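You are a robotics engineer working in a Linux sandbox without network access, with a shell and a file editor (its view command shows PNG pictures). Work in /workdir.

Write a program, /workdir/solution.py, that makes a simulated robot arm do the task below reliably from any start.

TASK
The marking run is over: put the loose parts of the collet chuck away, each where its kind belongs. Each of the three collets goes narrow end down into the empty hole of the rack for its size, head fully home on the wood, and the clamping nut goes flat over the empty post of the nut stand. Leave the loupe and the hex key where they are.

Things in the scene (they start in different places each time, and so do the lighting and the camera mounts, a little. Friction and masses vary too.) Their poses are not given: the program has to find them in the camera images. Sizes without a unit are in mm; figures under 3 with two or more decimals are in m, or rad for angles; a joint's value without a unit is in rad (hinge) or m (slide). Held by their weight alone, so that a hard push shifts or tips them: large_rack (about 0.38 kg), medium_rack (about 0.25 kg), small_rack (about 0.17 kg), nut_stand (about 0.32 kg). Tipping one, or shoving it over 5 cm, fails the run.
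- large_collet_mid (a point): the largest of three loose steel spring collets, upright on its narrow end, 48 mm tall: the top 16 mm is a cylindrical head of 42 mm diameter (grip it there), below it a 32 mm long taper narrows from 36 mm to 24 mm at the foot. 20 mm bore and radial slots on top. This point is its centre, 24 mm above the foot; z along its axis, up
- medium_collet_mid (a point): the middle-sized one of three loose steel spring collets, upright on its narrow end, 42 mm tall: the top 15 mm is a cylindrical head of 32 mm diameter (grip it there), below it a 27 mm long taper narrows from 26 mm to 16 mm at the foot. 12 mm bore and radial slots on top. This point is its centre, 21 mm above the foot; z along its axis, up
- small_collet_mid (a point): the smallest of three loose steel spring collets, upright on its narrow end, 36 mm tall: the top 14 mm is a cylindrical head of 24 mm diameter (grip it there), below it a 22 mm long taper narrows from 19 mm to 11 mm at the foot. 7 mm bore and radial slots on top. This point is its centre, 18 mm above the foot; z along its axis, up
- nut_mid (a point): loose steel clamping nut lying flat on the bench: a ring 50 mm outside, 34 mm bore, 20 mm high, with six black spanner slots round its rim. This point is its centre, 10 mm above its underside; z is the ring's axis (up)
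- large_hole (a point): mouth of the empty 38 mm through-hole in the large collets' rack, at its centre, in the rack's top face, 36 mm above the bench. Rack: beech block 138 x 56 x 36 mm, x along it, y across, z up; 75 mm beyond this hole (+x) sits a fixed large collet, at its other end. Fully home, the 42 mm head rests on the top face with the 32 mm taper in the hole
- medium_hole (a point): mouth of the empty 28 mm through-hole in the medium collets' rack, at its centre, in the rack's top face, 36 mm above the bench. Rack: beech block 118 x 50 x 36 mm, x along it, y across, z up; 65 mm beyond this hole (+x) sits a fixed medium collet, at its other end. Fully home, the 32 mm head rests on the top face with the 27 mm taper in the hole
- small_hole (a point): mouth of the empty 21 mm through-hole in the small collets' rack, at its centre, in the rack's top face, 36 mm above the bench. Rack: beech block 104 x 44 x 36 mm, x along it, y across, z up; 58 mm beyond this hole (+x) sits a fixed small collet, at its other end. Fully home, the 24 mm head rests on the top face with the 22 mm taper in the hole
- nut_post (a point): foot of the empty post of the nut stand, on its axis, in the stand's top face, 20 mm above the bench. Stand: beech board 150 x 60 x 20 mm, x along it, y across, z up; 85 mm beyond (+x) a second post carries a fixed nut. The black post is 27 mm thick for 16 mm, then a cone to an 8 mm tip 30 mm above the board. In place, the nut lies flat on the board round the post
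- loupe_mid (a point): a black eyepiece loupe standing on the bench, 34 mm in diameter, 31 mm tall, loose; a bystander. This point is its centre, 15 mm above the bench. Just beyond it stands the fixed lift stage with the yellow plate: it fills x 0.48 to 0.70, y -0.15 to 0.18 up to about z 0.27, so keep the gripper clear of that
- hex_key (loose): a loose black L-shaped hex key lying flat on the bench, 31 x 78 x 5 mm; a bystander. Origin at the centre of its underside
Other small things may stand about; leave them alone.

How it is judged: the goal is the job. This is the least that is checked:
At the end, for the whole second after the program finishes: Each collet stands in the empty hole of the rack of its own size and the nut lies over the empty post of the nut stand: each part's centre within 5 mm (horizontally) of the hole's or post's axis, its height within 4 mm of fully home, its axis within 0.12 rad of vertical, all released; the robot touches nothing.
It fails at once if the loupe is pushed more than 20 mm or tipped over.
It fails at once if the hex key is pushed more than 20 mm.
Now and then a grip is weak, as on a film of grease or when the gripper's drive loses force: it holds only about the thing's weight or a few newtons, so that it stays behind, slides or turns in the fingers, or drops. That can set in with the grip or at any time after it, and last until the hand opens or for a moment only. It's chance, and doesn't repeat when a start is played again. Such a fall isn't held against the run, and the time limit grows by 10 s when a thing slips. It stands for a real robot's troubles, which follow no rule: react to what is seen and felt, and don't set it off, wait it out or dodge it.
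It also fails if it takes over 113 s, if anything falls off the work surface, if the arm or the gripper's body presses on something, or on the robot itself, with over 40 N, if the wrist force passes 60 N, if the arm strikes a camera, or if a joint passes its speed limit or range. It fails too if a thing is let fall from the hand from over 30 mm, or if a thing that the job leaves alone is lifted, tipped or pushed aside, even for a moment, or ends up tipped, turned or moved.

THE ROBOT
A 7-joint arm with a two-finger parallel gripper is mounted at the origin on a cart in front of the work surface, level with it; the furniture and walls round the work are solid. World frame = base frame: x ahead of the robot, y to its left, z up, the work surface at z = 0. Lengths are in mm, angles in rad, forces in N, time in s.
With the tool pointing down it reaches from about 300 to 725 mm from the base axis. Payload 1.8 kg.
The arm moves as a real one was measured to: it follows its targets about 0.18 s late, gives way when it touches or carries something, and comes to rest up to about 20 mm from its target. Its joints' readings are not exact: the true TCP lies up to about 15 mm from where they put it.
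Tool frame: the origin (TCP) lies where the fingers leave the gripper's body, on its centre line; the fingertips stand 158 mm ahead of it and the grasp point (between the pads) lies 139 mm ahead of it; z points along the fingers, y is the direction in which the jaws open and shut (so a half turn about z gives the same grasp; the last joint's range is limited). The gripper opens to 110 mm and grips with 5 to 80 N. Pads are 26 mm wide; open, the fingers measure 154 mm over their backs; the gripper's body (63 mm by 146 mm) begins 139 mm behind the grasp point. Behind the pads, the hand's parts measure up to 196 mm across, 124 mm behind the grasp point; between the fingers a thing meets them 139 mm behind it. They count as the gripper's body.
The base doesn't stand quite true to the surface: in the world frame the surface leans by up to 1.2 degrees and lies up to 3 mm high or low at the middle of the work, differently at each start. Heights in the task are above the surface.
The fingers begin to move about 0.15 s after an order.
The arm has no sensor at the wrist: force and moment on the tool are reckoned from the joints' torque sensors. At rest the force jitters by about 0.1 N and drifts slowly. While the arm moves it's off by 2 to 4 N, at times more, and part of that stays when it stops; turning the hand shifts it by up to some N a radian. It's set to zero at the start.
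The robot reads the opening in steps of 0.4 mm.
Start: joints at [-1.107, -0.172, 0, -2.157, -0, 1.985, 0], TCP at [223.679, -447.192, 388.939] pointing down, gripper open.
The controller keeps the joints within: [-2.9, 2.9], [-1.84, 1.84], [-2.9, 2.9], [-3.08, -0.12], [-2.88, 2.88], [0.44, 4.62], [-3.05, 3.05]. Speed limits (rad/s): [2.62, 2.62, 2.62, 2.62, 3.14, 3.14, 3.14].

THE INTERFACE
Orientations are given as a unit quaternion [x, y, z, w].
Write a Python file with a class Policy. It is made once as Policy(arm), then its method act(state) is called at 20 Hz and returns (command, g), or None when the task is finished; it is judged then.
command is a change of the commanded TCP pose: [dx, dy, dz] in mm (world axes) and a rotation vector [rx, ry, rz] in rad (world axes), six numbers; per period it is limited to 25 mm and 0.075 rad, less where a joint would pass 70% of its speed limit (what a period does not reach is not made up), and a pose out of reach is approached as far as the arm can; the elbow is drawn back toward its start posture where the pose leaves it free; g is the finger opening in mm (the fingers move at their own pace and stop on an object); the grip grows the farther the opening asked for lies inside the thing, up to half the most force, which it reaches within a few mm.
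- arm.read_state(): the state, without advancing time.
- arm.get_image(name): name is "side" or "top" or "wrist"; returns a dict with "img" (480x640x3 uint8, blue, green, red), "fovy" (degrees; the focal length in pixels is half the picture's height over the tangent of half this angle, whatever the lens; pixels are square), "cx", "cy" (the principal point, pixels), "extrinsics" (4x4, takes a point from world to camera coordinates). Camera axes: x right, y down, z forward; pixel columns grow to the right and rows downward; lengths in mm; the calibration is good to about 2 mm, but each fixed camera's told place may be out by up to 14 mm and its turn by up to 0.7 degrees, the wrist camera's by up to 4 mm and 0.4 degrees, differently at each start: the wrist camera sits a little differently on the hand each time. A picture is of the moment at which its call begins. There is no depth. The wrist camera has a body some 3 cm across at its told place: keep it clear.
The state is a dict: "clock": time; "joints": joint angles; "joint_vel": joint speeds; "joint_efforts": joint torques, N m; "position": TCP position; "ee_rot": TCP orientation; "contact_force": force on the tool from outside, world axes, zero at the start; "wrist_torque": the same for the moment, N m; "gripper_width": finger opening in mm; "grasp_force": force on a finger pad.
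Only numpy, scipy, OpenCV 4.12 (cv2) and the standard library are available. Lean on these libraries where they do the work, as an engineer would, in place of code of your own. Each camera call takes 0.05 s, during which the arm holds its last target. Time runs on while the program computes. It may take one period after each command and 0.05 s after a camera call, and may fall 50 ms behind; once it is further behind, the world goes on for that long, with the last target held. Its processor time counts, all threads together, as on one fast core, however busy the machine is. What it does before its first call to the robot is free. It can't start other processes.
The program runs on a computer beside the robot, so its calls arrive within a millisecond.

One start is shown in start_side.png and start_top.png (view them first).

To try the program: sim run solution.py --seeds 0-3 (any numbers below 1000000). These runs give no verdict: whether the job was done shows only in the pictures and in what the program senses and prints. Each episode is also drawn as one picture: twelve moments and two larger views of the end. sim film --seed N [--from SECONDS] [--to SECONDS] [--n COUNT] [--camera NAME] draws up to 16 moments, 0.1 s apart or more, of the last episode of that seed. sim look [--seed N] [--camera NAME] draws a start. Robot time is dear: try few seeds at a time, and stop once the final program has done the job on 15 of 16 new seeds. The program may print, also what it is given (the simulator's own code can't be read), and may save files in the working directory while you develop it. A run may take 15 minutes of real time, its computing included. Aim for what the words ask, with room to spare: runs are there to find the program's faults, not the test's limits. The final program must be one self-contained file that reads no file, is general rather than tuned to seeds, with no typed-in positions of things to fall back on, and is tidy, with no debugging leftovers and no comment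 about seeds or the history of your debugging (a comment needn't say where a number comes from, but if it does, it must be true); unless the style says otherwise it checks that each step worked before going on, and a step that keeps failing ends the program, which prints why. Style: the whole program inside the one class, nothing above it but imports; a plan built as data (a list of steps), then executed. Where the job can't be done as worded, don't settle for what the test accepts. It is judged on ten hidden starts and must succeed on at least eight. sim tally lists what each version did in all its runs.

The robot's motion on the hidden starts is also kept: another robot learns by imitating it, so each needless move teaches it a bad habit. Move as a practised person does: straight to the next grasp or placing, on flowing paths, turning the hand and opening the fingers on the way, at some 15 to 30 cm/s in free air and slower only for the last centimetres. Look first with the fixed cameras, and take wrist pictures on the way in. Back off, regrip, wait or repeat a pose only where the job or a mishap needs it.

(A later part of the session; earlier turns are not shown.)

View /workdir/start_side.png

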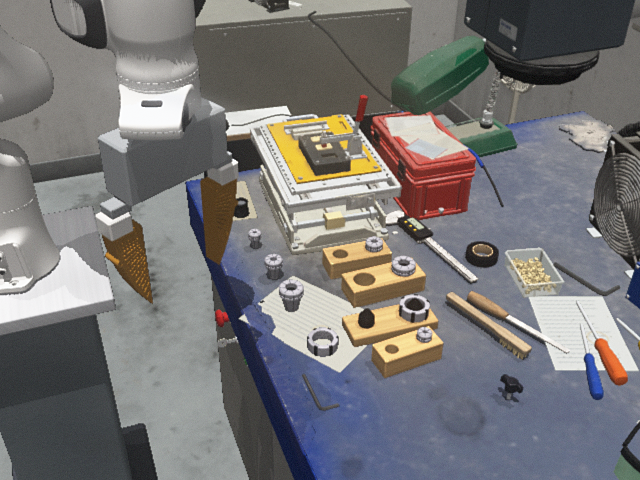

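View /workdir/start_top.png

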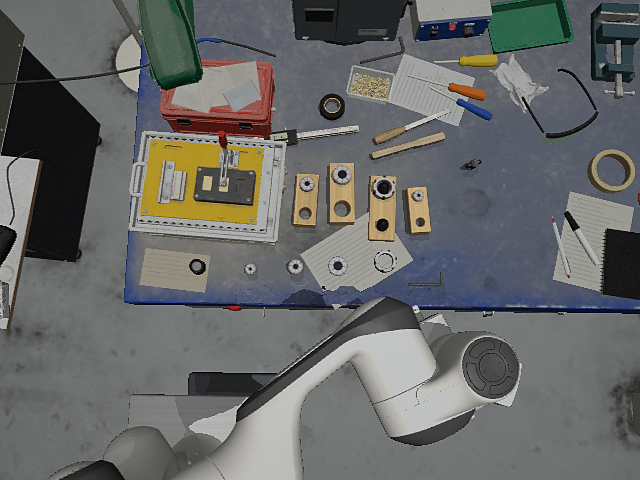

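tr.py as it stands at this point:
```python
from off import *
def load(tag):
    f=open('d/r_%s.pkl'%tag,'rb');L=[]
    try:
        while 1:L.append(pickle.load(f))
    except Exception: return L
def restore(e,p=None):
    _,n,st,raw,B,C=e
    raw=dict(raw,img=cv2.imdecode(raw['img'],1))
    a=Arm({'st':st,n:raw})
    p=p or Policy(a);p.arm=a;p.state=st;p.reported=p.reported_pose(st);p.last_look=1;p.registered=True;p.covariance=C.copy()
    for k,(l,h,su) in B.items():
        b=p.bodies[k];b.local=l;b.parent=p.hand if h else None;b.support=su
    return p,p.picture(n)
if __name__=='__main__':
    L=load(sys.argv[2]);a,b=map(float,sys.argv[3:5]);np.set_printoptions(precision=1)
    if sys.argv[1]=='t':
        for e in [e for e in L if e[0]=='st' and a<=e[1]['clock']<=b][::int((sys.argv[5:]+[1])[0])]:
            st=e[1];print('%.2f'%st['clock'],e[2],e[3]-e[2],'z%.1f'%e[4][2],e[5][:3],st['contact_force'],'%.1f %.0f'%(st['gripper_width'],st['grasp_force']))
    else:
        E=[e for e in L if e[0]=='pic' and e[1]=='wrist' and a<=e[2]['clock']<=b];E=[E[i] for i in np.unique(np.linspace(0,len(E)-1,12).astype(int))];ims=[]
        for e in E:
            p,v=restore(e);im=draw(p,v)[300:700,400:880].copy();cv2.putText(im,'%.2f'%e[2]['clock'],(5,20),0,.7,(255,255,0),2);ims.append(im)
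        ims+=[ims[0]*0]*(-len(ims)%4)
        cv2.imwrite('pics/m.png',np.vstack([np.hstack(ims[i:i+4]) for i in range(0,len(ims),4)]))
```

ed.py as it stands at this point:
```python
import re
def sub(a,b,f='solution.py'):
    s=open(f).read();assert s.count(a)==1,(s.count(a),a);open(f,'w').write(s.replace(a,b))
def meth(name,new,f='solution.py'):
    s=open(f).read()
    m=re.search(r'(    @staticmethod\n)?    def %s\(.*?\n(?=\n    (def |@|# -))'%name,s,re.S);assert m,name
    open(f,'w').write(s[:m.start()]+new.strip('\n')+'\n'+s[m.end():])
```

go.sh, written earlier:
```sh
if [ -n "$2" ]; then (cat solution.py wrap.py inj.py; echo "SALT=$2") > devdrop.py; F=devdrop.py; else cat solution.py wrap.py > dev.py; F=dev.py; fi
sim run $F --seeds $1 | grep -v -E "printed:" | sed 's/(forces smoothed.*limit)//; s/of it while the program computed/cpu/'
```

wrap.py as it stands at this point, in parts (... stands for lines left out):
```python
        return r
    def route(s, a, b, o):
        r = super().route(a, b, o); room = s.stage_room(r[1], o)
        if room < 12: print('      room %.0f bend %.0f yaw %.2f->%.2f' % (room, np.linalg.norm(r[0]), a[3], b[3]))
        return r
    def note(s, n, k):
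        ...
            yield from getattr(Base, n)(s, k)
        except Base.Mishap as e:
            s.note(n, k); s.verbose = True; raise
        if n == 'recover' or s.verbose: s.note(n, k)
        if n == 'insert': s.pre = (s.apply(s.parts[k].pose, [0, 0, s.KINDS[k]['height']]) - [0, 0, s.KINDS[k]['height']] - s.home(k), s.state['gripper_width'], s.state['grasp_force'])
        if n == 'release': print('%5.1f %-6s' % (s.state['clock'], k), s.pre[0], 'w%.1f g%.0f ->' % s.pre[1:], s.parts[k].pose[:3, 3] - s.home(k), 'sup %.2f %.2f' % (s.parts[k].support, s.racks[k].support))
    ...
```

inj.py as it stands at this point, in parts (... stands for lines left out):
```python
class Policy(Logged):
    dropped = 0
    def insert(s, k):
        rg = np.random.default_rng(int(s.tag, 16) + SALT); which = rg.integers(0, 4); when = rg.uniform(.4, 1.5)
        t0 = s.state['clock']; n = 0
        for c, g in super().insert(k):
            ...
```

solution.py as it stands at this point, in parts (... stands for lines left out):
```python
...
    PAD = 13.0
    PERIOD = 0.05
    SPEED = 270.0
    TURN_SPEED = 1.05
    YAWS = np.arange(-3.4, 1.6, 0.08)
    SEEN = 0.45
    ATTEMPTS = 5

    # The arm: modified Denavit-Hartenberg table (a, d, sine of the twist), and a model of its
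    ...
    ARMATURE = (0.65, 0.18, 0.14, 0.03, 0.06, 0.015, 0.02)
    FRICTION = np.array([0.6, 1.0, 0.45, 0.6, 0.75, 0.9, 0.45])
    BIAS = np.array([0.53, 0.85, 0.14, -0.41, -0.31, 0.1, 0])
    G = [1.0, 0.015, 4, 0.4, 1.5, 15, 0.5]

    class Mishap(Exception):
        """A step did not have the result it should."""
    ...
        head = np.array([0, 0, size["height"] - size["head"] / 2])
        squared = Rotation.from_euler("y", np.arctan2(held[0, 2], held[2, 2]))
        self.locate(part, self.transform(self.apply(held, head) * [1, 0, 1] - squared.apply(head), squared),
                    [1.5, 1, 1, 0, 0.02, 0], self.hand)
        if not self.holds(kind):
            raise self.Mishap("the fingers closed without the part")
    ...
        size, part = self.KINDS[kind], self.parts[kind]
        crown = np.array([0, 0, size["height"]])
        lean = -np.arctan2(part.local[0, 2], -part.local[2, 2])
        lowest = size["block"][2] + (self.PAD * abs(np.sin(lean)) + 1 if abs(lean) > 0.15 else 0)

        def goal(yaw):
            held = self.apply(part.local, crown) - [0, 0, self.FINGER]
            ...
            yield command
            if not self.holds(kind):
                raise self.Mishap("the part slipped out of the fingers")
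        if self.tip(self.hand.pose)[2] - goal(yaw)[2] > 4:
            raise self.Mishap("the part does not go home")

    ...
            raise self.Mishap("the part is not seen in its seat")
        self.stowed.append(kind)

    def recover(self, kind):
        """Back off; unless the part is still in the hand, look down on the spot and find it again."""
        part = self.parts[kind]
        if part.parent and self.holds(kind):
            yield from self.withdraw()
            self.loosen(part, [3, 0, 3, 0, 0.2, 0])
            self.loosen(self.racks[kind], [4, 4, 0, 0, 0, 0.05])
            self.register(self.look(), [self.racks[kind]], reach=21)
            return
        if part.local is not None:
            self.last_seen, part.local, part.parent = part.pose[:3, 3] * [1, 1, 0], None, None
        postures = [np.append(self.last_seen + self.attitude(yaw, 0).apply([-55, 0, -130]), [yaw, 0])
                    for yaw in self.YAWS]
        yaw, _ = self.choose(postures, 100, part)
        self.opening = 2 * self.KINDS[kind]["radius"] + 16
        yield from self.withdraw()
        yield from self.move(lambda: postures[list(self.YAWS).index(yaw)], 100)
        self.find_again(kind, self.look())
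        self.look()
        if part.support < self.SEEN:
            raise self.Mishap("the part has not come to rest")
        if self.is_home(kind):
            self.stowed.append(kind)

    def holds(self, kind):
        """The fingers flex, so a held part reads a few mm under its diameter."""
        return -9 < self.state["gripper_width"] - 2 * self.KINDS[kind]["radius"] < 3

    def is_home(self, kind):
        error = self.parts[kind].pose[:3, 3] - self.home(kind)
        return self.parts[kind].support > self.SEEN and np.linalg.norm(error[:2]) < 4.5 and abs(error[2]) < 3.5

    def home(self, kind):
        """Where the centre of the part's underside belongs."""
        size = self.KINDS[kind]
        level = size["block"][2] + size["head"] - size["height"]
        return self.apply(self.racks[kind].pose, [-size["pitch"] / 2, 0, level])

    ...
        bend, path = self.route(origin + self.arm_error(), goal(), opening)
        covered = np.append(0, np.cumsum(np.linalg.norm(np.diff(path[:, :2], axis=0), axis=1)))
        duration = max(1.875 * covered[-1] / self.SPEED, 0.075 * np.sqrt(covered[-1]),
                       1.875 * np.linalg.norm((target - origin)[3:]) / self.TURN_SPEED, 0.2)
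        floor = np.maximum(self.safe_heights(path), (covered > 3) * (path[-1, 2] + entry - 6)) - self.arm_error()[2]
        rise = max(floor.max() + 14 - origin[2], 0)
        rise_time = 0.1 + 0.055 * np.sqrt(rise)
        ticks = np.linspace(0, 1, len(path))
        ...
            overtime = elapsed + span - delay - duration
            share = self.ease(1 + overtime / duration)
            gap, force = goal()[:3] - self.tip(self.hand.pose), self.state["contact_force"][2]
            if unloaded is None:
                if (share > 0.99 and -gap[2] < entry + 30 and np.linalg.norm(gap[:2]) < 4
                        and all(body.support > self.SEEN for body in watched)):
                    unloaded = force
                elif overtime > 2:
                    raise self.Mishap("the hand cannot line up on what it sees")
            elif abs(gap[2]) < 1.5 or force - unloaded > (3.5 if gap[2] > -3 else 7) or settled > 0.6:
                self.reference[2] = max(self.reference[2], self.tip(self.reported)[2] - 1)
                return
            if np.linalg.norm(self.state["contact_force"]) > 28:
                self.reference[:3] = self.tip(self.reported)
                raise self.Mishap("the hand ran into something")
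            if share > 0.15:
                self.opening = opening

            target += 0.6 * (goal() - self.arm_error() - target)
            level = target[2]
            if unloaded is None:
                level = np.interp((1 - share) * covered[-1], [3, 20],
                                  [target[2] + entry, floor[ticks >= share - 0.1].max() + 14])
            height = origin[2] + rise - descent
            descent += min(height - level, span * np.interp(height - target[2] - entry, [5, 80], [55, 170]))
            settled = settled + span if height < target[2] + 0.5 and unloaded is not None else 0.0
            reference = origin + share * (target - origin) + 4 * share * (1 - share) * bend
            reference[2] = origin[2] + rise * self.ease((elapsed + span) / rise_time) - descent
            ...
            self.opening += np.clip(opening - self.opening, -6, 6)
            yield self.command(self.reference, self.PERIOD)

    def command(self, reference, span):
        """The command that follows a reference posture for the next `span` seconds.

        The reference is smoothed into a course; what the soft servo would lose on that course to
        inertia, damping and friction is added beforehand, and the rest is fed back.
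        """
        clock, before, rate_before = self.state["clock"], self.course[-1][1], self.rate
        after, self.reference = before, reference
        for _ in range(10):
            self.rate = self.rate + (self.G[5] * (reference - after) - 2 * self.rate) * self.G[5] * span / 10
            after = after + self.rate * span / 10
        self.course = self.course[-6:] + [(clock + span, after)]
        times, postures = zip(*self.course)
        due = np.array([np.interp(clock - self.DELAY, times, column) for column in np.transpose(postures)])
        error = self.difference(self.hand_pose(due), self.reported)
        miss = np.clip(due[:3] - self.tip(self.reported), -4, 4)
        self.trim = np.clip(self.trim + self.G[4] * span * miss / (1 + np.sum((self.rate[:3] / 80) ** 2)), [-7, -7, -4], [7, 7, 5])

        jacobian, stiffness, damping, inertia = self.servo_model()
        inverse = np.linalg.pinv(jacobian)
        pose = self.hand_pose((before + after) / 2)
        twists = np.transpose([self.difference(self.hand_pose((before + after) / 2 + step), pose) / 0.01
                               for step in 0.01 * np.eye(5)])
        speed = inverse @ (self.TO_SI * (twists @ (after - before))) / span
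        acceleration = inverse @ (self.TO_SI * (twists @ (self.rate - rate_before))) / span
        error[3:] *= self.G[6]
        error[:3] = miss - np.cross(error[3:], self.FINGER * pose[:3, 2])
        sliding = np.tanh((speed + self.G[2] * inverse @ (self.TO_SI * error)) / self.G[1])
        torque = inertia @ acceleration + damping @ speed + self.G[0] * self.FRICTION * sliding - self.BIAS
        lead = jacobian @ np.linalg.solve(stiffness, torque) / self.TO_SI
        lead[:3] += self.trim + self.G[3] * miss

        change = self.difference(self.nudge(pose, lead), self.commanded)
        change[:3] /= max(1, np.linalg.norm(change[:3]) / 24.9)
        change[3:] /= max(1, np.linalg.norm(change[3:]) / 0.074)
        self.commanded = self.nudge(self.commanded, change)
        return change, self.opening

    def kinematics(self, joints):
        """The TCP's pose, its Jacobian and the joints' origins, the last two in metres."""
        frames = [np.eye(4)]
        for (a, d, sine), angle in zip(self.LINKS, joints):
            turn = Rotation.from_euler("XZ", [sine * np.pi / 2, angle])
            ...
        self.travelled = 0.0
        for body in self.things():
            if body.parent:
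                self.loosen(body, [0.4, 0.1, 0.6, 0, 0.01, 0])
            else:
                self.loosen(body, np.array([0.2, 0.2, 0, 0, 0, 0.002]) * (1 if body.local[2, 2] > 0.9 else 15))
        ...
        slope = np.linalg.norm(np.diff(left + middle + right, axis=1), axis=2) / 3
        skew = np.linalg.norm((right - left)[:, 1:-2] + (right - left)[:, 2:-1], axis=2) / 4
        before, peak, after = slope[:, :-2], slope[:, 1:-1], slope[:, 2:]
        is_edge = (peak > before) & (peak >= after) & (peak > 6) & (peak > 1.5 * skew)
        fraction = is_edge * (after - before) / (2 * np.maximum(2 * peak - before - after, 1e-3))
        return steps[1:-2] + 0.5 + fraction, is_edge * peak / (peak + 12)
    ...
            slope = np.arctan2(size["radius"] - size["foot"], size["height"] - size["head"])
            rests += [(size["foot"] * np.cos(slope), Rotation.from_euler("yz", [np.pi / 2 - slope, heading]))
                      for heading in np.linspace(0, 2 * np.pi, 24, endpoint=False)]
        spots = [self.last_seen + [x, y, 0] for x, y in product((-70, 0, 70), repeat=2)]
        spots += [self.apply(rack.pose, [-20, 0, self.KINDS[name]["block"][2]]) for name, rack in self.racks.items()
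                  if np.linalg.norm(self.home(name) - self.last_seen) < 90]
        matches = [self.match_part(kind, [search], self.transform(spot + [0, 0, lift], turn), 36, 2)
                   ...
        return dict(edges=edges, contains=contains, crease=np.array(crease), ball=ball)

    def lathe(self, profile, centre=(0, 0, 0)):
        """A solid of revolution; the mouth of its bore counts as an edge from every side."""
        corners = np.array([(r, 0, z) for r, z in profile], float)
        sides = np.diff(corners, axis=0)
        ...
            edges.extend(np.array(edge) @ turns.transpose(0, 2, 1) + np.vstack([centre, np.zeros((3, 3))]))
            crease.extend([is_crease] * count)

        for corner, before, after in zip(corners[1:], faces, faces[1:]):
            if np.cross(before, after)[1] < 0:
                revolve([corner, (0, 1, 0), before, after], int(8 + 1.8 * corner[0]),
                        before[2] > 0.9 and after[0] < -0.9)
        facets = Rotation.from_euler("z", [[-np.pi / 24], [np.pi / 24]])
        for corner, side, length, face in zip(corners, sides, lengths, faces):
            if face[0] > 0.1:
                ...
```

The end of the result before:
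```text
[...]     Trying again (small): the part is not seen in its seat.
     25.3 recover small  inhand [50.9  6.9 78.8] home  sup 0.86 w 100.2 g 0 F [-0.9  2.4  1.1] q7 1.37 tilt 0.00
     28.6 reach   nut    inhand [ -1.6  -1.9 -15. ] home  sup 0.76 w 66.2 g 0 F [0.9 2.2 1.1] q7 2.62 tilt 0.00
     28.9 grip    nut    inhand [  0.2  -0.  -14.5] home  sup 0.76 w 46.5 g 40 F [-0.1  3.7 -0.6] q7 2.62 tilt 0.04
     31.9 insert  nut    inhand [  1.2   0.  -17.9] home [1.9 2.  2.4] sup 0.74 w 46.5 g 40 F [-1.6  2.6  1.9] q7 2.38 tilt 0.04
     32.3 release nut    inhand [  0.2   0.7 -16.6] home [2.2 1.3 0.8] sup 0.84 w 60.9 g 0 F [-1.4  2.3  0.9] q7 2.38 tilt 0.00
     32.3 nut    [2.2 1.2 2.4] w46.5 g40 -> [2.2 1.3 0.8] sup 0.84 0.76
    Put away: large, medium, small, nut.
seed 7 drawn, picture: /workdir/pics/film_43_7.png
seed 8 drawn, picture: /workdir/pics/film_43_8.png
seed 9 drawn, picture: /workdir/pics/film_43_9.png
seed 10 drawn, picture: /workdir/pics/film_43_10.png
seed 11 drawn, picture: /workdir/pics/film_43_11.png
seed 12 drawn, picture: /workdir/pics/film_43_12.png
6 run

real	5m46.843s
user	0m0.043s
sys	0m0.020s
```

```bash
cd /workdir; export OPENBLAS_NUM_THREADS=1; python3 tr.py p 86e274 15 26; cp pics/m.png pics/m2.png; python3 tr.py p 752991 20.3 21.4; python3 -c "
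import cv2,numpy as np;cv2.imwrite('pics/m.png',np.vstack([cv2.imread('pics/m2.png'),cv2.imread('pics/m.png')]))"; python3 tr.py t 86e274 20.2 21.7 2;  python3 tr.py t 752991 34.3 34.9; sim film --seed 12 --from 13 --to 23 --n 12
```

View /workdir/pics/m.png

```text
20.23 [ 509.1 -482.2   78. ] [ 4.9  5.9 -2. ] z74.5 [1.6 1.1 0.2] [-0.1  3.7 -0.1] 20.0 40
20.32 [ 509.3 -481.9   77.5] [7.8 6.7 2.7] z78.8 [1.  0.5 0.1] [0.9 2.5 0.3] 20.0 40
20.43 [ 509.5 -481.5   77. ] [6.6 5.1 2.7] z78.3 [ 0.1 -0.4 -0.5] [-1.4  2.4  1.2] 20.0 40
20.57 [ 509.6 -481.3   75.1] [ 1.7  3.4 -2.3] z71.7 [-0.2 -0.9 -0. ] [-1.2  4.8 -0.6] 20.0 40
20.68 [ 509.8 -481.1   71.1] [ 1.7  4.8 -0.7] z69.2 [-0.4 -1.4  0.5] [-1.5  3.7 -0.9] 20.0 40
20.82 [ 509.9 -481.    62.8] [2.  8.1 1.1] z62.9 [-0.6 -2.1  1.1] [-0.9  1.3 -0.6] 20.0 40
20.93 [ 510.  -480.9   57.7] [3.1 9.4 2. ] z58.8 [-1.  -2.5  1.6] [-1.3  2.6  0.5] 20.0 40
21.02 [ 510.1 -480.9   51. ] [1.7 9.9 5.1] z55.3 [-1.4 -3.2  2.2] [-1.8  1.4 -0.3] 20.0 40
21.18 [ 510.1 -480.7   49.5] [-3.1 10.   0.8] z48.8 [-1.  -3.8  2.5] [-0.8  1.3 -0.7] 20.0 40
21.27 [ 510.  -480.5   49.3] [-3.6 10.   0.1] z47.9 [-0.5 -4.4  2.6] [-1.2  1.6 -0.7] 20.0 40
21.38 [ 510.  -480.4   49.2] [-2.1 11.   1.3] z49.1 [-0.1 -5.   2.5] [-0.8  2.5  0.7] 20.0 40
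21.48 [ 510.  -480.4   49.2] [-0.9 11.9  0.6] z48.4 [ 0.1 -5.6  2.3] [-1.6  2.   1.3] 27.2 0
21.62 [ 510.  -480.4   49.9] [-1.2 11.8 -2.2] z46.1 [ 0.2 -6.2  2.5] [-2.   1.6  0.6] 35.5 0
34.33 [ 508.3 -402.    42.6] [0.1 1.6 7.9] z47.4 [ 6.3 -3.6  1.5] [-5.  -2.9 -2.3] 46.9 40
34.38 [ 508.2 -402.    39.9] [0.3 1.2 7.3] z44.1 [ 6.3 -3.6  1.5] [-4.8 -2.8 -2.5] 46.9 40
34.43 [ 508.1 -402.2   33.7] [ 0.4  1.  10.1] z40.7 [ 6.2 -3.7  1.5] [-6.1 -1.4 -2.7] 46.9 40
34.53 [ 508.1 -402.2   31.2] [0.3 0.6 5.8] z34.0 [ 6.2 -3.7  1.6] [-4.8 -1.7 -3.4] 46.9 40
34.58 [ 508.2 -402.2   29.2] [0.3 0.5 4.4] z30.6 [ 6.2 -3.8  1.7] [-4.  -1.8 -3.6] 46.9 40
34.63 [ 508.2 -402.3   27.9] [0.1 0.5 2.6] z27.5 [ 6.2 -3.8  1.9] [-5.1 -0.8 -2.6] 46.9 40
34.68 [ 508.2 -402.3   27.4] [0.1 0.6 1.1] z25.6 [ 6.2 -3.8  2. ] [-7.6  1.1 12.8] 46.9 40
34.73 [ 508.2 -402.3   27.4] [0.7 0.4 1.9] z26.3 [ 6.1 -3.9  2. ] [-4.9 -1.4 -2. ] 46.9 40
34.78 [ 508.2 -402.3   27.4] [1.3 0.1 2. ] z26.4 [ 6.  -3.9  1.8] [-4.6 -2.  -3.2] 46.9 40
34.83 [ 508.2 -402.3   27.4] [1.6 0.  1.9] z26.4 [ 5.9 -3.9  1.7] [-4.3 -1.6 -3.3] 46.9 40
34.88 [ 508.2 -402.3   27.5] [1.7 0.1 1.7] z26.2 [ 5.8 -3.9  1.6] [-3.9 -1.4 -3.6] 46.9 40
picture: /workdir/pics/part_0_12.png
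```

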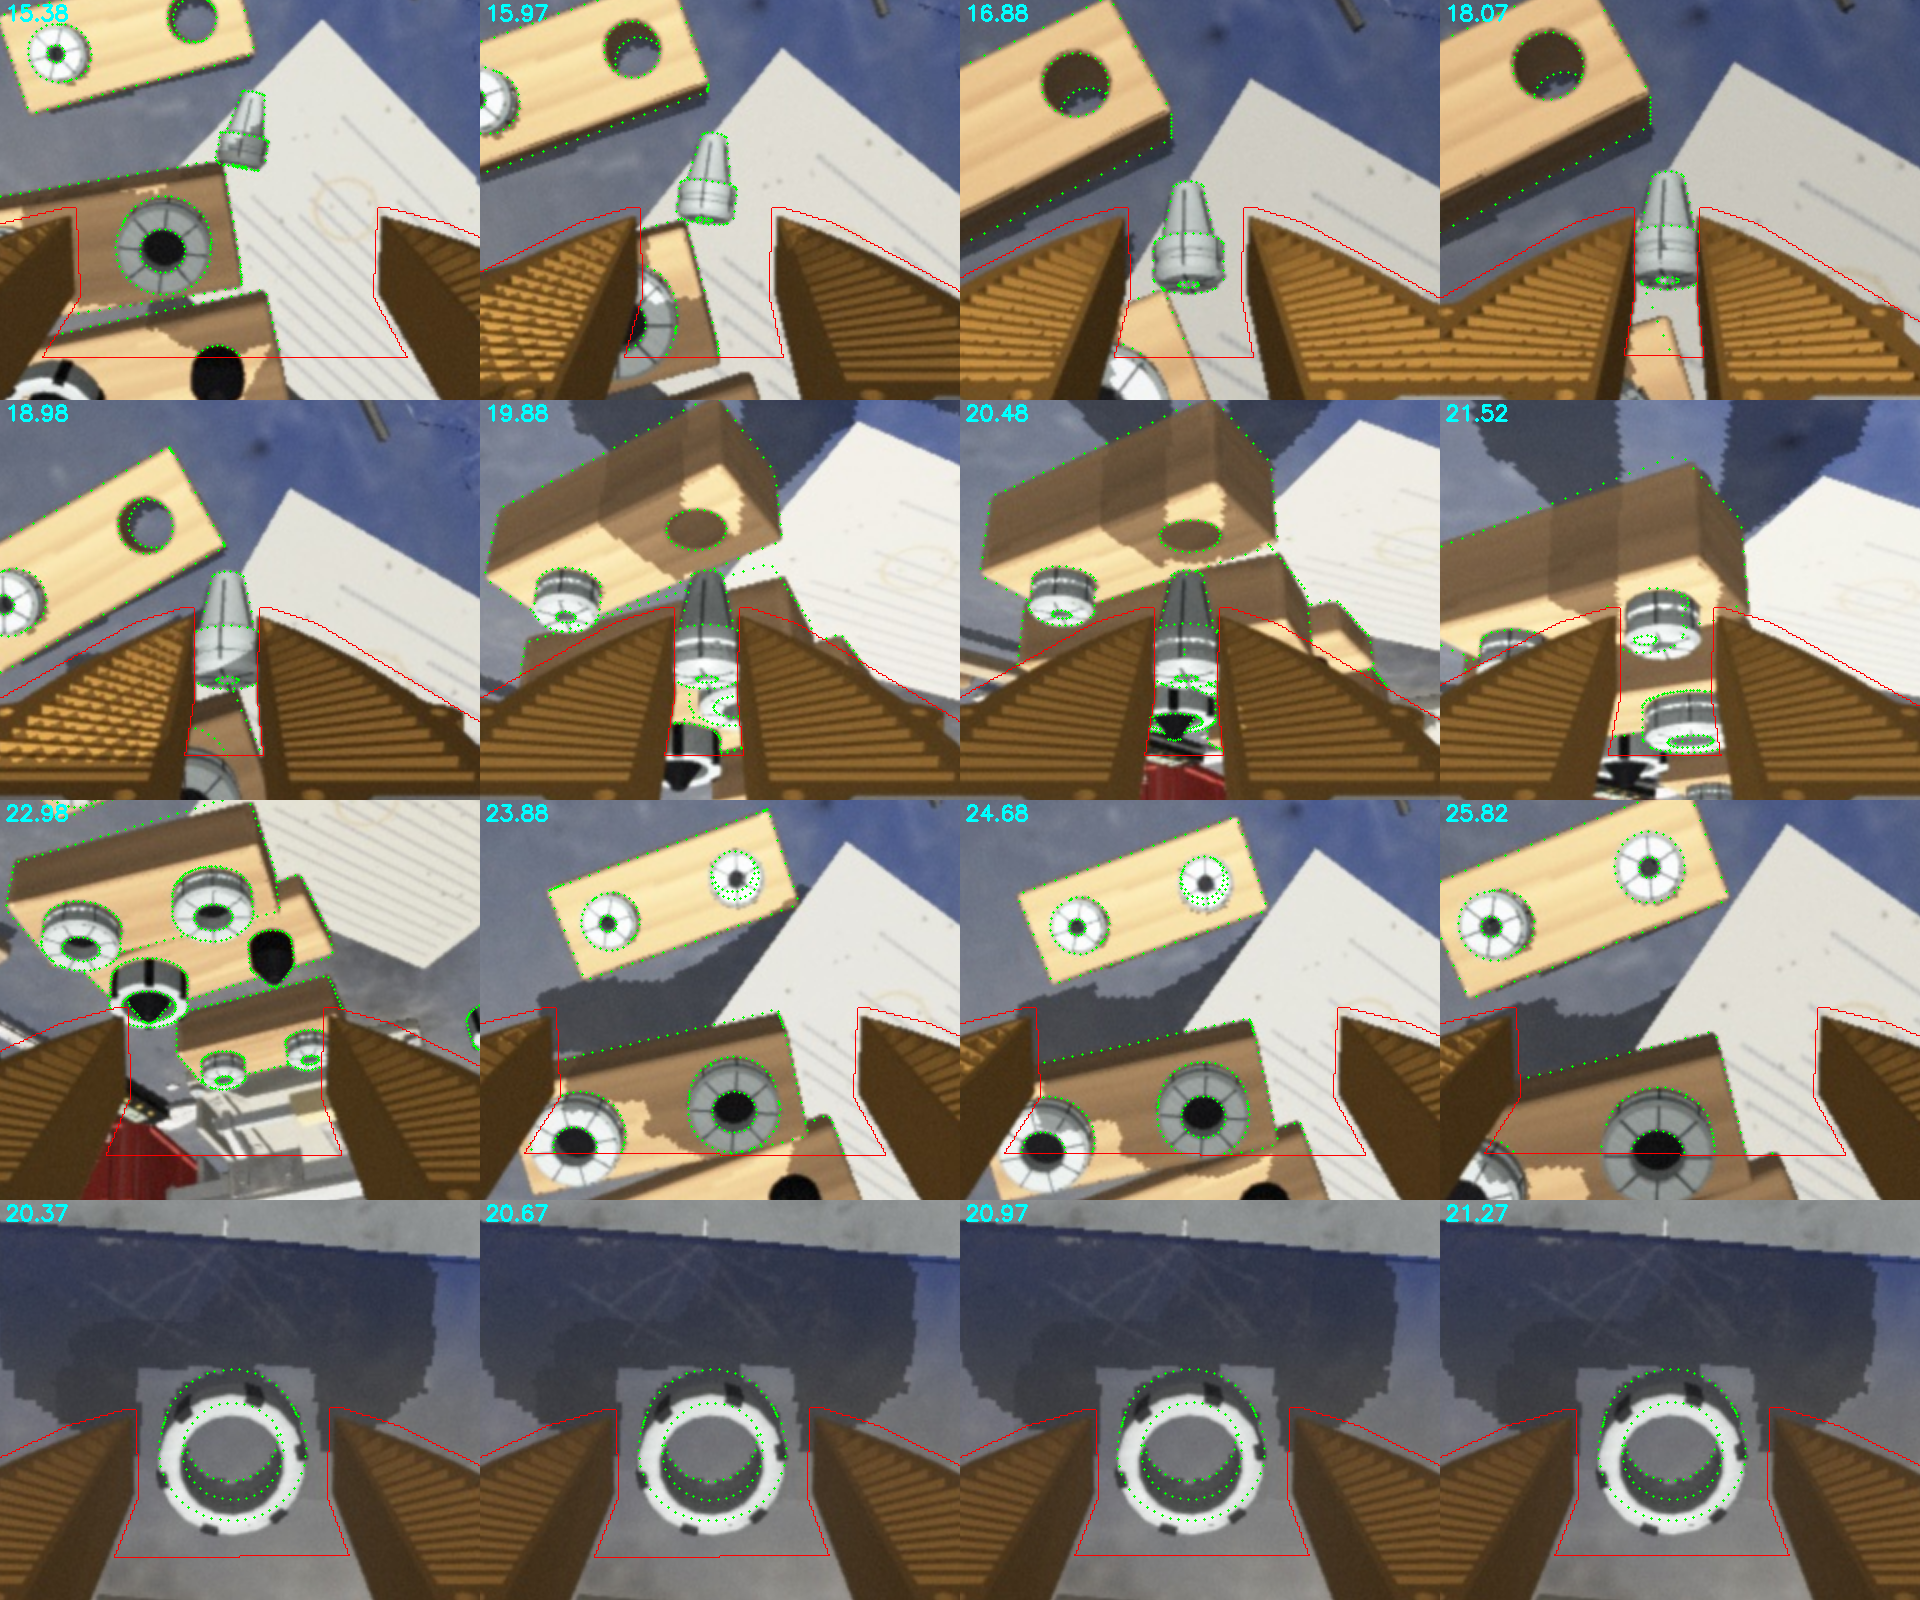

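```bash
cd /workdir; export OPENBLAS_NUM_THREADS=1; cat > e7.py <<'E'
from ed import *
sub("    G = [1.0, 0.015, 4, 0.4, 1.5, 15, 0.5]\n","")
sub("    SEEN = 0.45\n","    SEEN = 0.35\n")
sub("    TURN_SPEED = 1.05\n","    TURN_SPEED = np.array([1.1, 0.65])\n    SMOOTHING = 15.0\n")
sub("1.875 * np.linalg.norm((target - origin)[3:]) / self.TURN_SPEED","1.875 * np.linalg.norm((target - origin)[3:] / self.TURN_SPEED)")
meth('command','''
    def command(self, reference, span):
        """The command that follows a reference posture for the next `span` seconds.

        The reference is smoothed into a course; what the soft servo would lose on that course to
        inertia, damping and friction is added beforehand, and the rest is fed back.
        """
        clock, before, rate_before = self.state["clock"], self.course[-1][1], self.rate
        after, self.reference = before, reference
        for _ in range(10):
            pull = self.SMOOTHING * (reference - after) - 2 * self.rate
            self.rate = self.rate + self.SMOOTHING * pull * span / 10
            after = after + self.rate * span / 10
        self.course = self.course[-6:] + [(clock + span, after)]

        times, postures = zip(*self.course)
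        due = np.array([np.interp(clock - self.DELAY, times, column) for column in np.transpose(postures)])
        miss = np.clip(due[:3] - self.tip(self.reported), -6, 6)
        twist = 0.5 * self.difference(self.hand_pose(due), self.reported)[3:]
        error = np.append(miss - np.cross(twist, self.FINGER * self.reported[:3, 2]), twist)
        calm = 1 / (1 + np.sum((self.rate[:3] / 80) ** 2))
        self.trim = np.clip(self.trim + 1.5 * calm * miss * span, [-14, -14, -4], [14, 14, 8])

        middle = (before + after) / 2
        pose = self.hand_pose(middle)
        jacobian, stiffness, damping, inertia = self.servo_model()
        to_joints = np.linalg.pinv(jacobian) * self.TO_SI
        gearing = to_joints @ np.transpose([self.difference(self.hand_pose(middle + step), pose) / 0.01
                                            for step in 0.01 * np.eye(5)])
        speed, acceleration = gearing @ (after - before) / span, gearing @ (self.rate - rate_before) / span
        sliding = np.tanh((speed + 4 * to_joints @ error) / 0.015)
        torque = inertia @ acceleration + damping @ speed + self.FRICTION * sliding - self.BIAS
        lead = jacobian @ np.linalg.solve(stiffness, torque) / self.TO_SI
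        lead[:3] += self.trim + 0.4 * miss

        change = self.difference(self.nudge(pose, lead), self.commanded)
        change[:3] /= max(1, np.linalg.norm(change[:3]) / 24.9)
        change[3:] /= max(1, np.linalg.norm(change[3:]) / 0.074)
        self.commanded = self.nudge(self.commanded, change)
        return change, self.opening
''')
meth('recover','''
    def recover(self, kind):
        """Back off; unless the part is still in the hand, look down on the spot and find it again.

        Each search that fails is repeated from higher up, over more of the bench.
        """
        part, rack = self.parts[kind], self.racks[kind]
        if part.parent and self.holds(kind):
            yield from self.withdraw()
            self.loosen(part, [3, 0, 3, 0, 0.2, 0])
            self.loosen(rack, [4, 4, 0, 0, 0, 0.05])
            self.register(self.look(), [rack], reach=21)
            return
        if part.local is None:
            self.search_rings += 1
        else:
            spot = self.course[0][1] + self.arm_error() if part.parent else part.pose[:, 3]
            self.last_seen, self.search_rings = np.append(spot[:2], 0), 1
            part.local = part.parent = None
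        above = self.last_seen + [0, 0, 50 + 80 * self.search_rings]
        posture = np.append(above, self.choose([np.append(above, [yaw, 0]) for yaw in self.YAWS], 80, part))
        self.opening = 2 * self.KINDS[kind]["radius"] + 16
        yield from self.move(lambda: posture, 80)
        view = self.look()
        for body in self.things():
            if body.support < 0.6:
                self.loosen(body, [4, 4, 0, 0, 0, 0.05])
                self.register(view, [body], reach=15)
        self.find_again(kind, view)
        self.look()
        if part.support < 0.5:
            part.local = None
            raise self.Mishap("the part is not seen at rest in a pose that can be gripped")
        if self.is_home(kind):
            self.stowed.append(kind)
''')
meth('holds','''
    def holds(self, kind):
        """The part is felt or seen in the fingers. They flex, so it reads a few mm under its diameter."""
        squeeze = 2 * self.KINDS[kind]["radius"] - self.state["gripper_width"]
        return -3 < squeeze < 9 and (self.state["grasp_force"] > 0.2 or self.parts[kind].support > self.SEEN)
''')
sub('''        spots = [self.last_seen + [x, y, 0] for x, y in product((-70, 0, 70), repeat=2)]
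''','''        tiles = 70 * np.arange(-self.search_rings, self.search_rings + 1)
        spots = [self.last_seen + [x, y, 0] for x, y in product(tiles, tiles)]
''')
sub("self.search_rings += 1","self.search_rings = 2")
sub("Each search that fails is repeated","A search that fails is repeated")
sub('''        lowest = size["block"][2] + (self.PAD * abs(np.sin(lean)) + 1 if abs(lean) > 0.15 else 0)
''','''        lean *= abs(lean) > 0.1
        lowest = size["block"][2] + self.PAD * abs(np.sin(lean)) + 1
''')
sub("goal(yaw)[2] > 4:","goal(yaw)[2] > 10:")
sub("[1.5, 1, 1, 0, 0.02, 0]","[1.5, 1, 0.4, 0, 0.01 + 0.1 * abs(held[0, 2]), 0]")
sub("[0.4, 0.1, 0.6, 0, 0.01, 0]","[0.4, 0.2, 0.2, 0, 0.003 + 0.03 * abs(body.local[0, 2]), 0]")
sub("rise = max(floor.max() + 14 - origin[2], 0)","rise = max(floor.max() + 14, target[2] + entry, origin[2]) - origin[2]")
sub('''            if unloaded is None:
                if (share > 0.99 and -gap[2] < entry + 30 and np.linalg.norm(gap[:2]) < 4
                        and all(body.support > self.SEEN for body in watched)):
                    unloaded = force
                elif overtime > 2:
                    raise self.Mishap("the hand cannot line up on what it sees")
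''','''            aside = np.linalg.norm(gap[:2])
            if overtime > (2 if unloaded is None else 5):
                raise self.Mishap("the hand cannot line up on what it sees")
            if unloaded is None:
                in_sight = all(body.support > self.SEEN for body in watched)
                if share > 0.99 and -gap[2] < entry + 30 and aside < 4 and in_sight:
                    unloaded = force
''')
sub('''            descent += min(height - level, span * np.interp(height - target[2] - entry, [5, 80], [55, 170]))
''','''            pace = np.interp(height - target[2] - entry, [5, 80], [55, 170])
            if unloaded is not None:
                pace *= np.interp(aside, [3, 5], [1, 0])
            descent += min(height - level, span * pace)
''')
sub("            if share > 0.15:\n","            if share > 0.15 and elapsed > 0.7 * rise_time:\n")
sub('''        for corner, before, after in zip(corners[1:], faces, faces[1:]):
            if np.cross(before, after)[1] < 0:
                revolve([corner, (0, 1, 0), before, after], int(8 + 1.8 * corner[0]),
                        before[2] > 0.9 and after[0] < -0.9)
''','''        for corner, before, after, length in zip(corners[1:], faces, faces[1:], lengths[1:]):
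            if np.cross(before, after)[1] < 0:
                mouth, sharp_rim = before[2] > 0.9 and after[0] < -0.9, before[0] > 0.9 and length < 2
                revolve([corner, (0, 1, 0), before, after], int(8 + 1.8 * corner[0]), mouth or sharp_rim)
''')
sub("the mouth of its bore counts as an edge from every side","the mouth of its bore and a sharp rim show as edges from every side")
sub("(peak > 6)","(peak > 5)")
sub("        if room < 12:","        if room < 7:",'wrap.py')
sub("if n == 'recover' or s.verbose: s.note(n, k)","if n == 'release': s.verbose = False\n        if n == 'recover' or s.verbose: s.note(n, k)",'wrap.py')
sub("when = rg.uniform(.4, 1.5)","when = rg.uniform(.15, 1.0)",'inj.py')
E
python3 e7.py; time bash go.sh 12-19 1 | grep -v drawn
```

```text
seed 12: ran (33.98 s, 2.27 s cpu)
  peaks : {'wrist_N': 13.52, 'joint_speed': 0.48}
    tag 86e274
      5.5 large  [-1.6 -1.6  1.3] w38.6 g40 -> [ 0.  -0.4  1.4] sup 0.86 0.90
      9.9 medium [-0.6 -0.2  0.7] w28.0 g40 -> [-0.3 -1.   0.5] sup 0.95 0.92
     12.7 DROP small [ 463.6 -264.8   66.2]
     13.2 insert  small  inhand [-1.3 -0.  -9.7] home [-17.6  92.5  49.8] sup 0.24 w 14.0 g 0 F [-1.3  2.5  0.6] q7 1.12 tilt 0.03
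    Trying again (small): the part slipped out of the fingers.
     15.0 recover small  inhand [ 59.2 -31.6 113.1] home  sup 0.87 w 80.1 g 0 F [-1.2  1.6 -0. ] q7 1.20 tilt 1.30
     17.4 reach   small  inhand [25.6  0.2 12.1] home  sup 0.75 w 40.1 g 7 F [-4.8  0.  12.4] q7 0.56 tilt 1.29
    Trying again (small): the fingers did not get round the part.
     19.7 recover small  inhand [ 37.5  -3.1 113.5] home  sup 0.90 w 80.1 g 0 F [-1.5  2.4  0.3] q7 0.82 tilt 1.29
     22.5 reach   small  inhand [18.2 -2.7  2.1] home  sup 0.77 w 40.1 g 6 F [-5.7  1.8  8.4] q7 0.58 tilt 1.27
    Trying again (small): the fingers did not get round the part.
     25.0 recover small  inhand [ 35.3   0.8 115.6] home  sup 0.88 w 80.1 g 0 F [-1.   1.5  1.8] q7 0.82 tilt 1.29
     26.6 reach   small  inhand [10.3 -1.9  1.1] home  sup 0.73 w 40.1 g 5 F [-4.4  1.4  9.5] q7 0.60 tilt 1.28
    Trying again (small): the fingers did not get round the part.
     28.9 recover small  inhand [ 38.3   3.3 118. ] home  sup 0.85 w 80.1 g 0 F [-1.   1.1  1.1] q7 0.81 tilt 1.29
     32.0 reach   small  inhand [11.2 -1.7 -3.6] home  sup 0.86 w 40.1 g 2 F [-5.5  0.9  3.3] q7 0.58 tilt 1.27
    Giving up (small): the fingers did not get round the part.
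    Put away: large, medium.
seed 13: ran (27.45 s, 1.45 s cpu)
  peaks : {'wrist_N': 3.98, 'joint_speed': 0.43}
    tag 3aa67f
      5.5 nut    [-1.5  1.  -0.1] w45.0 g40 -> [-0.6 -0.6 -0.2] sup 0.71 0.76
      8.4 insert  medium inhand [  0.4   0.  -11. ] home [-119.1   -4.    11.9] sup 0.75 w 22.7 g 40 F [ 2.1  0.3 -0.7] q7 0.55 tilt 0.01
    Trying again (medium): the part slipped out of the fingers.
      9.8 recover medium inhand [ 4.1 -9.6 84.6] home  sup 0.82 w 80.1 g 0 F [2.2 0.8 0.4] q7 0.53 tilt 0.01
     11.1 reach   medium inhand [  0.3   0.6 -10.2] home  sup 0.85 w 48.0 g 0 F [1.8 2.1 0.5] q7 0.55 tilt 0.01
     11.4 grip    medium inhand [ -0.1  -0.  -11.4] home  sup 0.85 w 27.6 g 21 F [ 0.9  2.3 -0.3] q7 0.55 tilt 0.01
     13.3 insert  medium inhand [ -0.2   0.  -11.5] home [-0.4  1.4  0.7] sup 0.80 w 25.3 g 40 F [ 1.8 -0.7  0.6] q7 0.66 tilt 0.03
     13.7 medium [-0.8  0.2  0.7] w25.3 g40 -> [-0.2 -0.5  0.5] sup 0.85 0.91
     16.3 DROP large [ 474.  -201.7   51.5]
     16.7 insert  large  inhand [ -0.6   0.  -11.7] home [-14.6   1.4  42.5] sup 0.59 w 32.1 g 1 F [4.1 2.  3.6] q7 1.12 tilt 0.02
    Trying again (large): the part slipped out of the fingers.
     18.7 recover large  inhand [ 10.9 -68.7  81.5] home  sup 0.90 w 80.1 g 0 F [1.  1.9 1.1] q7 1.08 tilt 0.01
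     21.8 reach   small  inhand [-0.5  0.1 -9.1] home  sup 0.92 w 40.1 g 0 F [5.9 2.7 1.7] q7 2.81 tilt 0.00
     22.1 grip    small  inhand [-0.   0.  -9.1] home  sup 0.92 w 16.3 g 40 F [8.3 2.5 1.1] q7 2.81 tilt 0.02
     25.1 insert  small  inhand [ 0.4 -0.  -9.4] home [0.6 1.2 1. ] sup 0.66 w 16.3 g 40 F [6.  3.  0.2] q7 2.45 tilt 0.03
     25.4 small  [0.1 0.2 1. ] w16.3 g40 -> [ 0.8 -0.1  0.2] sup 0.84 0.92
    Put away: nut, medium, large, small.
seed 14: ran (38.34 s, 1.24 s cpu)
  peaks : {'wrist_N': 5.83, 'joint_speed': 0.6}
    tag 9db802
      3.8 DROP large [ 447.6 -375.7   40.2]
      4.2 insert  large  inhand [ -2.6   0.1 -12.1] home [-29.1 -18.1  45.6] sup 0.08 w 32.1 g 0 F [-0.1  1.6  0.8] q7 0.62 tilt 0.01
    Trying again (large): the part slipped out of the fingers.
      6.0 recover large  inhand [-65.6 -45.3 107.2] home  sup 0.85 w 80.1 g 0 F [ 0.6 -0.7 -2.9] q7 0.51 tilt 1.30
          room -2 bend 0 yaw -1.16->-1.55
      8.4 reach   large  inhand [-9.3 -2.  -8.7] home  sup 0.78 w 57.8 g 1 F [-3.1  1.1  2.4] q7 1.66 tilt 1.32
      8.8 grip    large  inhand [-6.7 -0.  -9.5] home  sup 0.78 w 38.6 g 40 F [-0.6  1.2  0.9] q7 1.67 tilt 1.31
          room -1 bend 0 yaw -1.55->-1.64
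     17.7 insert  large  inhand [-6.8  0.  -7. ] home [-8.7  4.5 31.6] sup 0.76 w 38.6 g 40 F [-0.5  1.5 -0.1] q7 0.95 tilt 0.03
    Trying again (large): the hand cannot line up on what it sees.
     18.4 recover large  inhand [-6.8  0.  -7.1] home  sup 0.00 w 38.6 g 40 F [ 0.8  1.2 -3.5] q7 0.98 tilt 0.05
     21.5 insert  large  inhand [-6.9  0.  -7. ] home [ 1.2 -2.2  8.4] sup 0.75 w 38.6 g 40 F [ 0.6  2.1 -2.5] q7 0.88 tilt 0.03
     21.9 large  [ 0.1 -1.2  8.4] w38.6 g40 -> [ 1.  -0.4 -0.3] sup 0.79 0.89
     25.4 reach   nut    inhand [-1.2  0.8 -6.9] home  sup 0.84 w 66.2 g 0 F [-1.5  1.7 -0.5] q7 1.43 tilt 0.00
    Trying again (nut): the fingers did not get round the part.
     26.2 recover nut    inhand [  0.3   0.1 122.5] home  sup 0.78 w 79.4 g 0 F [0.4 1.8 0.9] q7 1.39 tilt 0.04
     28.1 reach   nut    inhand [-0.2  0.6 -7.2] home  sup 0.85 w 66.2 g 0 F [-1.9  0.3 -0.5] q7 1.40 tilt 0.02
    Trying again (nut): the fingers did not get round the part.
     29.0 recover nut    inhand [ -1.1  -2.3 121. ] home  sup 0.89 w 79.8 g 0 F [ 0.7  1.6 -0.8] q7 1.40 tilt 0.02
     30.9 reach   nut    inhand [-0.2  0.9 -6.7] home  sup 0.91 w 66.2 g 0 F [0.  1.3 0.2] q7 1.40 tilt 0.02
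    Trying again (nut): the fingers did not get round the part.
     31.8 recover nut    inhand [ -2.4  -2.8 121.3] home  sup 0.84 w 79.8 g 0 F [-0.3  1.8  0.7] q7 1.40 tilt 0.02
     33.7 reach   nut    inhand [-0.4  0.7 -6.7] home  sup 0.87 w 66.2 g 0 F [-0.3  0.9 -2.6] q7 1.40 tilt 0.03
    Trying again (nut): the fingers did not get round the part.
     34.4 recover nut    inhand [ -3.   -0.4 120.4] home  sup 0.68 w 79.0 g 0 F [1.3 1.2 1.3] q7 1.40 tilt 0.08
     36.3 reach   nut    inhand [ 0.2  1.  -7.4] home  sup 0.84 w 66.2 g 0 F [-1.   1.8 -0.1] q7 1.40 tilt 0.02
    Giving up (nut): the fingers did not get round the part.
    Put away: large.
seed 15: ran (33.7 s, 2.8 s cpu)
  peaks : {'wrist_N': 6.82, 'joint_speed': 0.47}
    tag 4394d8
      5.6 nut    [-0.8 -0.4 -0.9] w46.5 g40 -> [-0.8 -0.1 -1.5] sup 0.80 0.73
     11.2 small  [-0.4  1.2 -0.2] w20.0 g15 -> [ 0.3 -0.6  0.3] sup 0.90 0.90
     16.5 large  [-0.6 -0.6  1.3] w37.0 g36 -> [-0.6 -1.3  1.6] sup 0.92 0.98
     20.5 DROP medium [ 430.9 -110.3   37.7]
     20.9 insert  medium inhand [  0.1  -0.1 -11.1] home [-139.9   59.6   40.9] sup 0.74 w 22.3 g 0 F [-1.2 -3.6  1.3] q7 2.47 tilt 0.03
    Trying again (medium): the part slipped out of the fingers.
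     22.6 recover medium inhand [-55.1 -23.5 107.9] home  sup 0.73 w 80.1 g 0 F [-0.5 -4.5  2. ] q7 2.70 tilt 1.30
     22.6 reach   medium inhand [-55.1 -23.5 107.9] home  sup 0.73 w 80.1 g 0 F [-0.5 -4.5  2. ] q7 2.70 tilt 1.30
    Trying again (medium): there is no room for the hand.
          room 3 bend 0 yaw -3.00->-3.00
    Trying again (medium): the part is not seen at rest in a pose that can be gripped.
          room 3 bend 0 yaw -3.00->-3.00
     25.4 recover medium inhand [-12.5 136.6 169.1] home  sup 0.65 w 80.1 g 0 F [ 0.1 -3.4 -0.1] q7 2.68 tilt 0.03
          room 2 bend 10 yaw -3.00->-2.92
     28.3 reach   medium inhand [-0.8 -0.3  6.8] home  sup 0.30 w 48.0 g 0 F [ 0.4 -2.9  2.4] q7 2.90 tilt 0.03
    Trying again (medium): the hand cannot line up on what it sees.
          room -0 bend 0 yaw -2.92->-2.92
     29.6 recover medium inhand [-7.8 -3.6 81.5] home  sup 0.65 w 80.1 g 0 F [-0.7 -4.2  2. ] q7 2.89 tilt 0.03
          room 1 bend 0 yaw -2.92->-2.92
     30.9 reach   medium inhand [  0.4  -0.2 -11. ] home  sup 0.47 w 48.0 g 0 F [-0.4 -4.   0.7] q7 2.92 tilt 0.06
     31.7 grip    medium inhand [ 1.  0. -9.] home  sup 0.47 w 20.0 g 2 F [-0.5 -3.3  6.2] q7 2.92 tilt 0.05
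    Giving up (medium): the fingers closed without the part.
    Put away: nut, small, large.
seed 16: ran (28.49 s, 0.49 s cpu)
  peaks : {'wrist_N': 4.32, 'joint_speed': 0.52}
    tag 2c486a
      5.8 small  [ 0.  -0.   0.5] w20.0 g40 -> [-0.4 -0.9  0.1] sup 0.71 0.88
     10.3 large  [-1.   0.8  0.7] w38.6 g40 -> [-0.7  0.3  0.3] sup 0.86 0.88
     16.0 medium [-0.3 -0.4 -0.2] w28.4 g40 -> [ 0.3 -0.6  0.3] sup 0.86 0.96
     20.3 DROP nut [ 423.7 -155.7   63.6]
     20.7 insert  nut    inhand [ -0.4  -0.2 -14.7] home [-98.1  67.3  46.5] sup 0.46 w 40.1 g 0 F [-4.3  3.2  0.9] q7 2.42 tilt 0.04
    Trying again (nut): the part slipped out of the fingers.
     22.0 recover nut    inhand [ -4.2 -41.  107.4] home  sup 0.75 w 80.1 g 0 F [-7.   4.3  1. ] q7 2.49 tilt 0.01
     23.5 reach   nut    inhand [ -0.4   1.1 -15.3] home  sup 0.77 w 66.2 g 0 F [-3.3  2.2  0.6] q7 2.43 tilt 0.02
     23.9 grip    nut    inhand [  0.1   0.  -14.5] home  sup 0.77 w 46.5 g 40 F [-2.9  3.3  1.3] q7 2.43 tilt 0.04
     26.1 insert  nut    inhand [  0.4  -0.  -14.6] home [-0.1  0.5  0.4] sup 0.78 w 46.5 g 40 F [-5.8  5.7  8. ] q7 2.39 tilt 0.04
     26.5 nut    [-0.3 -0.3  0.3] w46.5 g40 -> [ 0.7 -0.6 -0. ] sup 0.83 0.90
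    Put away: small, large, medium, nut.
seed 17: ran (27.48 s, 1.08 s cpu)
  peaks : {'wrist_N': 6.52, 'joint_speed': 0.44}
    tag 7c1eff
      3.2 DROP large [ 429.2 -387.6    0.5]
      3.7 insert  large  inhand [ -1.3  -0.  -12.9] home [-51.   60.9  50.3] sup 0.16 w 32.1 g 0 F [-0.9  1.2  3. ] q7 0.44 tilt 0.01
    Trying again (large): the part slipped out of the fingers.
      5.4 recover large  inhand [-1.8  0.3 80.2] home  sup 0.94 w 80.1 g 0 F [-0.8  0.9  0.2] q7 0.43 tilt 0.01
      6.7 reach   large  inhand [  0.8  -1.1 -11.5] home  sup 0.95 w 57.8 g 0 F [1.3 0.5 0.3] q7 0.43 tilt 0.02
      7.0 grip    large  inhand [  1.1   0.  -11.8] home  sup 0.95 w 38.2 g 40 F [ 0.9 -0.3 -0.8] q7 0.43 tilt 0.02
      9.3 insert  large  inhand [  0.9  -0.  -11.4] home [-1.5  1.9  1. ] sup 0.79 w 38.2 g 40 F [ 0.6  1.9 -0.2] q7 0.41 tilt 0.03
      9.7 large  [-1.4  0.6  0.9] w38.2 g40 -> [-1.4  0.6  0.9] sup 0.91 0.88
     14.5 medium [-0.2  0.9  1.1] w28.4 g40 -> [-0.4 -0.2  1. ] sup 0.93 0.89
     19.3 small  [-0.4 -0.3  0.3] w20.0 g40 -> [-0.1 -0.9  0.8] sup 0.90 0.89
     25.5 nut    [-0.6 -0.3  1.3] w46.5 g40 -> [ 0.8 -0.4  1.3] sup 0.79 0.84
    Put away: large, medium, small, nut.
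seed 18: ran (29.23 s, 1.03 s cpu)
  peaks : {'wrist_N': 6.53, 'joint_speed': 0.5}
    tag dc3f11
      3.5 DROP large [ 437.8 -376.4   43.6]
      3.8 insert  large  inhand [ -1.5   0.1 -12.2] home [ -80.  -111.9   50.3] sup 0.27 w 36.3 g 0 F [-0.4 -1.7 -0. ] q7 0.63 tilt 0.02
    Trying again (large): the part slipped out of the fingers.
      5.7 recover large  inhand [-26.6 -28.1  84.3] home  sup 0.90 w 80.1 g 0 F [ 0.3 -3.2 -0.2] q7 0.54 tilt 0.00
      6.9 reach   large  inhand [  0.   -0.6 -11.4] home  sup 0.90 w 57.8 g 0 F [ 0.5  0.1 -0.2] q7 0.62 tilt 0.01
      7.3 grip    large  inhand [ -0.4   0.  -12.1] home  sup 0.90 w 38.6 g 40 F [-0.8 -0.3  1.8] q7 0.62 tilt 0.01
      9.6 insert  large  inhand [ -0.5   0.  -11.8] home [-1.4  0.   0.6] sup 0.86 w 38.6 g 40 F [-1.2 -0.7  5.7] q7 0.96 tilt 0.03
     10.0 large  [-0.5 -0.8  0.6] w38.6 g40 -> [ 0.3 -0.4  0.5] sup 0.86 0.90
     14.8 medium [-1.5  0.   1.4] w28.4 g40 -> [-0.2 -0.2 -0.1] sup 0.87 0.92
     20.2 small  [-0.3  0.2  1.4] w20.0 g40 -> [ 0.2 -0.8 -0.1] sup 0.84 0.88
     27.2 nut    [ 0.3 -0.7  0.8] w46.1 g40 -> [ 0.7 -1.1  0.2] sup 0.80 0.93
    Put away: large, medium, small, nut.
seed 19: ran (29.15 s, 3.2 s cpu)
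  peaks : {'wrist_N': 6.16, 'joint_speed': 0.5}
    tag f19bf8
      4.0 DROP large [ 488.5 -314.6   59.4]
      4.4 insert  large  inhand [ -1.5   0.  -12.1] home [-16.9 -22.4  52.4] sup 0.02 w 32.1 g 0 F [ 2.5  2.1 -0.8] q7 0.92 tilt 0.02
    Trying again (large): the part slipped out of the fingers.
      6.2 recover large  inhand [-24.6 -19.8  83.8] home  sup 0.75 w 80.1 g 0 F [ 0.2 -0.3 -2.1] q7 0.82 tilt 0.04
      7.5 reach   large  inhand [  1.2  -0.3 -12.1] home  sup 0.92 w 57.8 g 0 F [-0.  -0.8 -1.2] q7 1.28 tilt 0.12
      7.9 grip    large  inhand [  1.6  -0.  -12.8] home  sup 0.92 w 37.8 g 28 F [ 0.8 -1.3 -1.1] q7 1.28 tilt 0.12
          room 4 bend 0 yaw -1.72->-1.56
      8.3 insert  large  inhand [  1.3   0.1 -12.9] home [-27.2 -35.5  22.4] sup 0.92 w 32.1 g 40 F [-1.1 -0.6 -4.1] q7 1.28 tilt 0.13
    Trying again (large): the part slipped out of the fingers.
      9.9 recover large  inhand [ 20.6  24.1 108.6] home  sup 0.67 w 80.1 g 0 F [ 0.2  0.8 -1.6] q7 1.20 tilt 1.32
     13.3 reach   large  inhand [  9.4   1.  -10.2] home  sup 0.74 w 57.8 g 2 F [-0.3  1.7  6. ] q7 0.87 tilt 1.30
    Trying again (large): the fingers did not get round the part.
     16.1 recover large  inhand [110.1 -66.   83.7] home  sup 0.51 w 80.1 g 0 F [ 1.6 -0.  -1.2] q7 1.71 tilt 1.30
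     20.2 reach   large  inhand [28.6  0.8 19. ] home  sup 0.24 w 57.8 g 0 F [ 0.1  2.1 -0.7] q7 0.71 tilt 1.30
    Trying again (large): the hand cannot line up on what it sees.
     23.3 recover large  inhand [-45.2  31.5 108. ] home  sup 0.77 w 80.1 g 0 F [ 1.2  0.4 -2. ] q7 0.98 tilt 1.32
     26.8 reach   large  inhand [  7.7   0.7 -10.2] home  sup 0.77 w 57.8 g 2 F [0.4 0.5 3.2] q7 0.90 tilt 1.30
     27.1 grip    large  inhand [  7.2   0.  -10.3] home  sup 0.77 w 37.8 g 29 F [ 0.4 -0.4  0.5] q7 0.90 tilt 1.30
     27.1 insert  large  inhand [  7.2   0.  -10.3] home [-22.2 -28.9   6.7] sup 0.77 w 37.8 g 29 F [ 0.4 -0.4  0.5] q7 0.90 tilt 1.30
    Giving up (large): there is no room for the hand.
    Put away: nothing.
8 run

real	8m7.590s
user	0m0.052s
sys	0m0.018s
```

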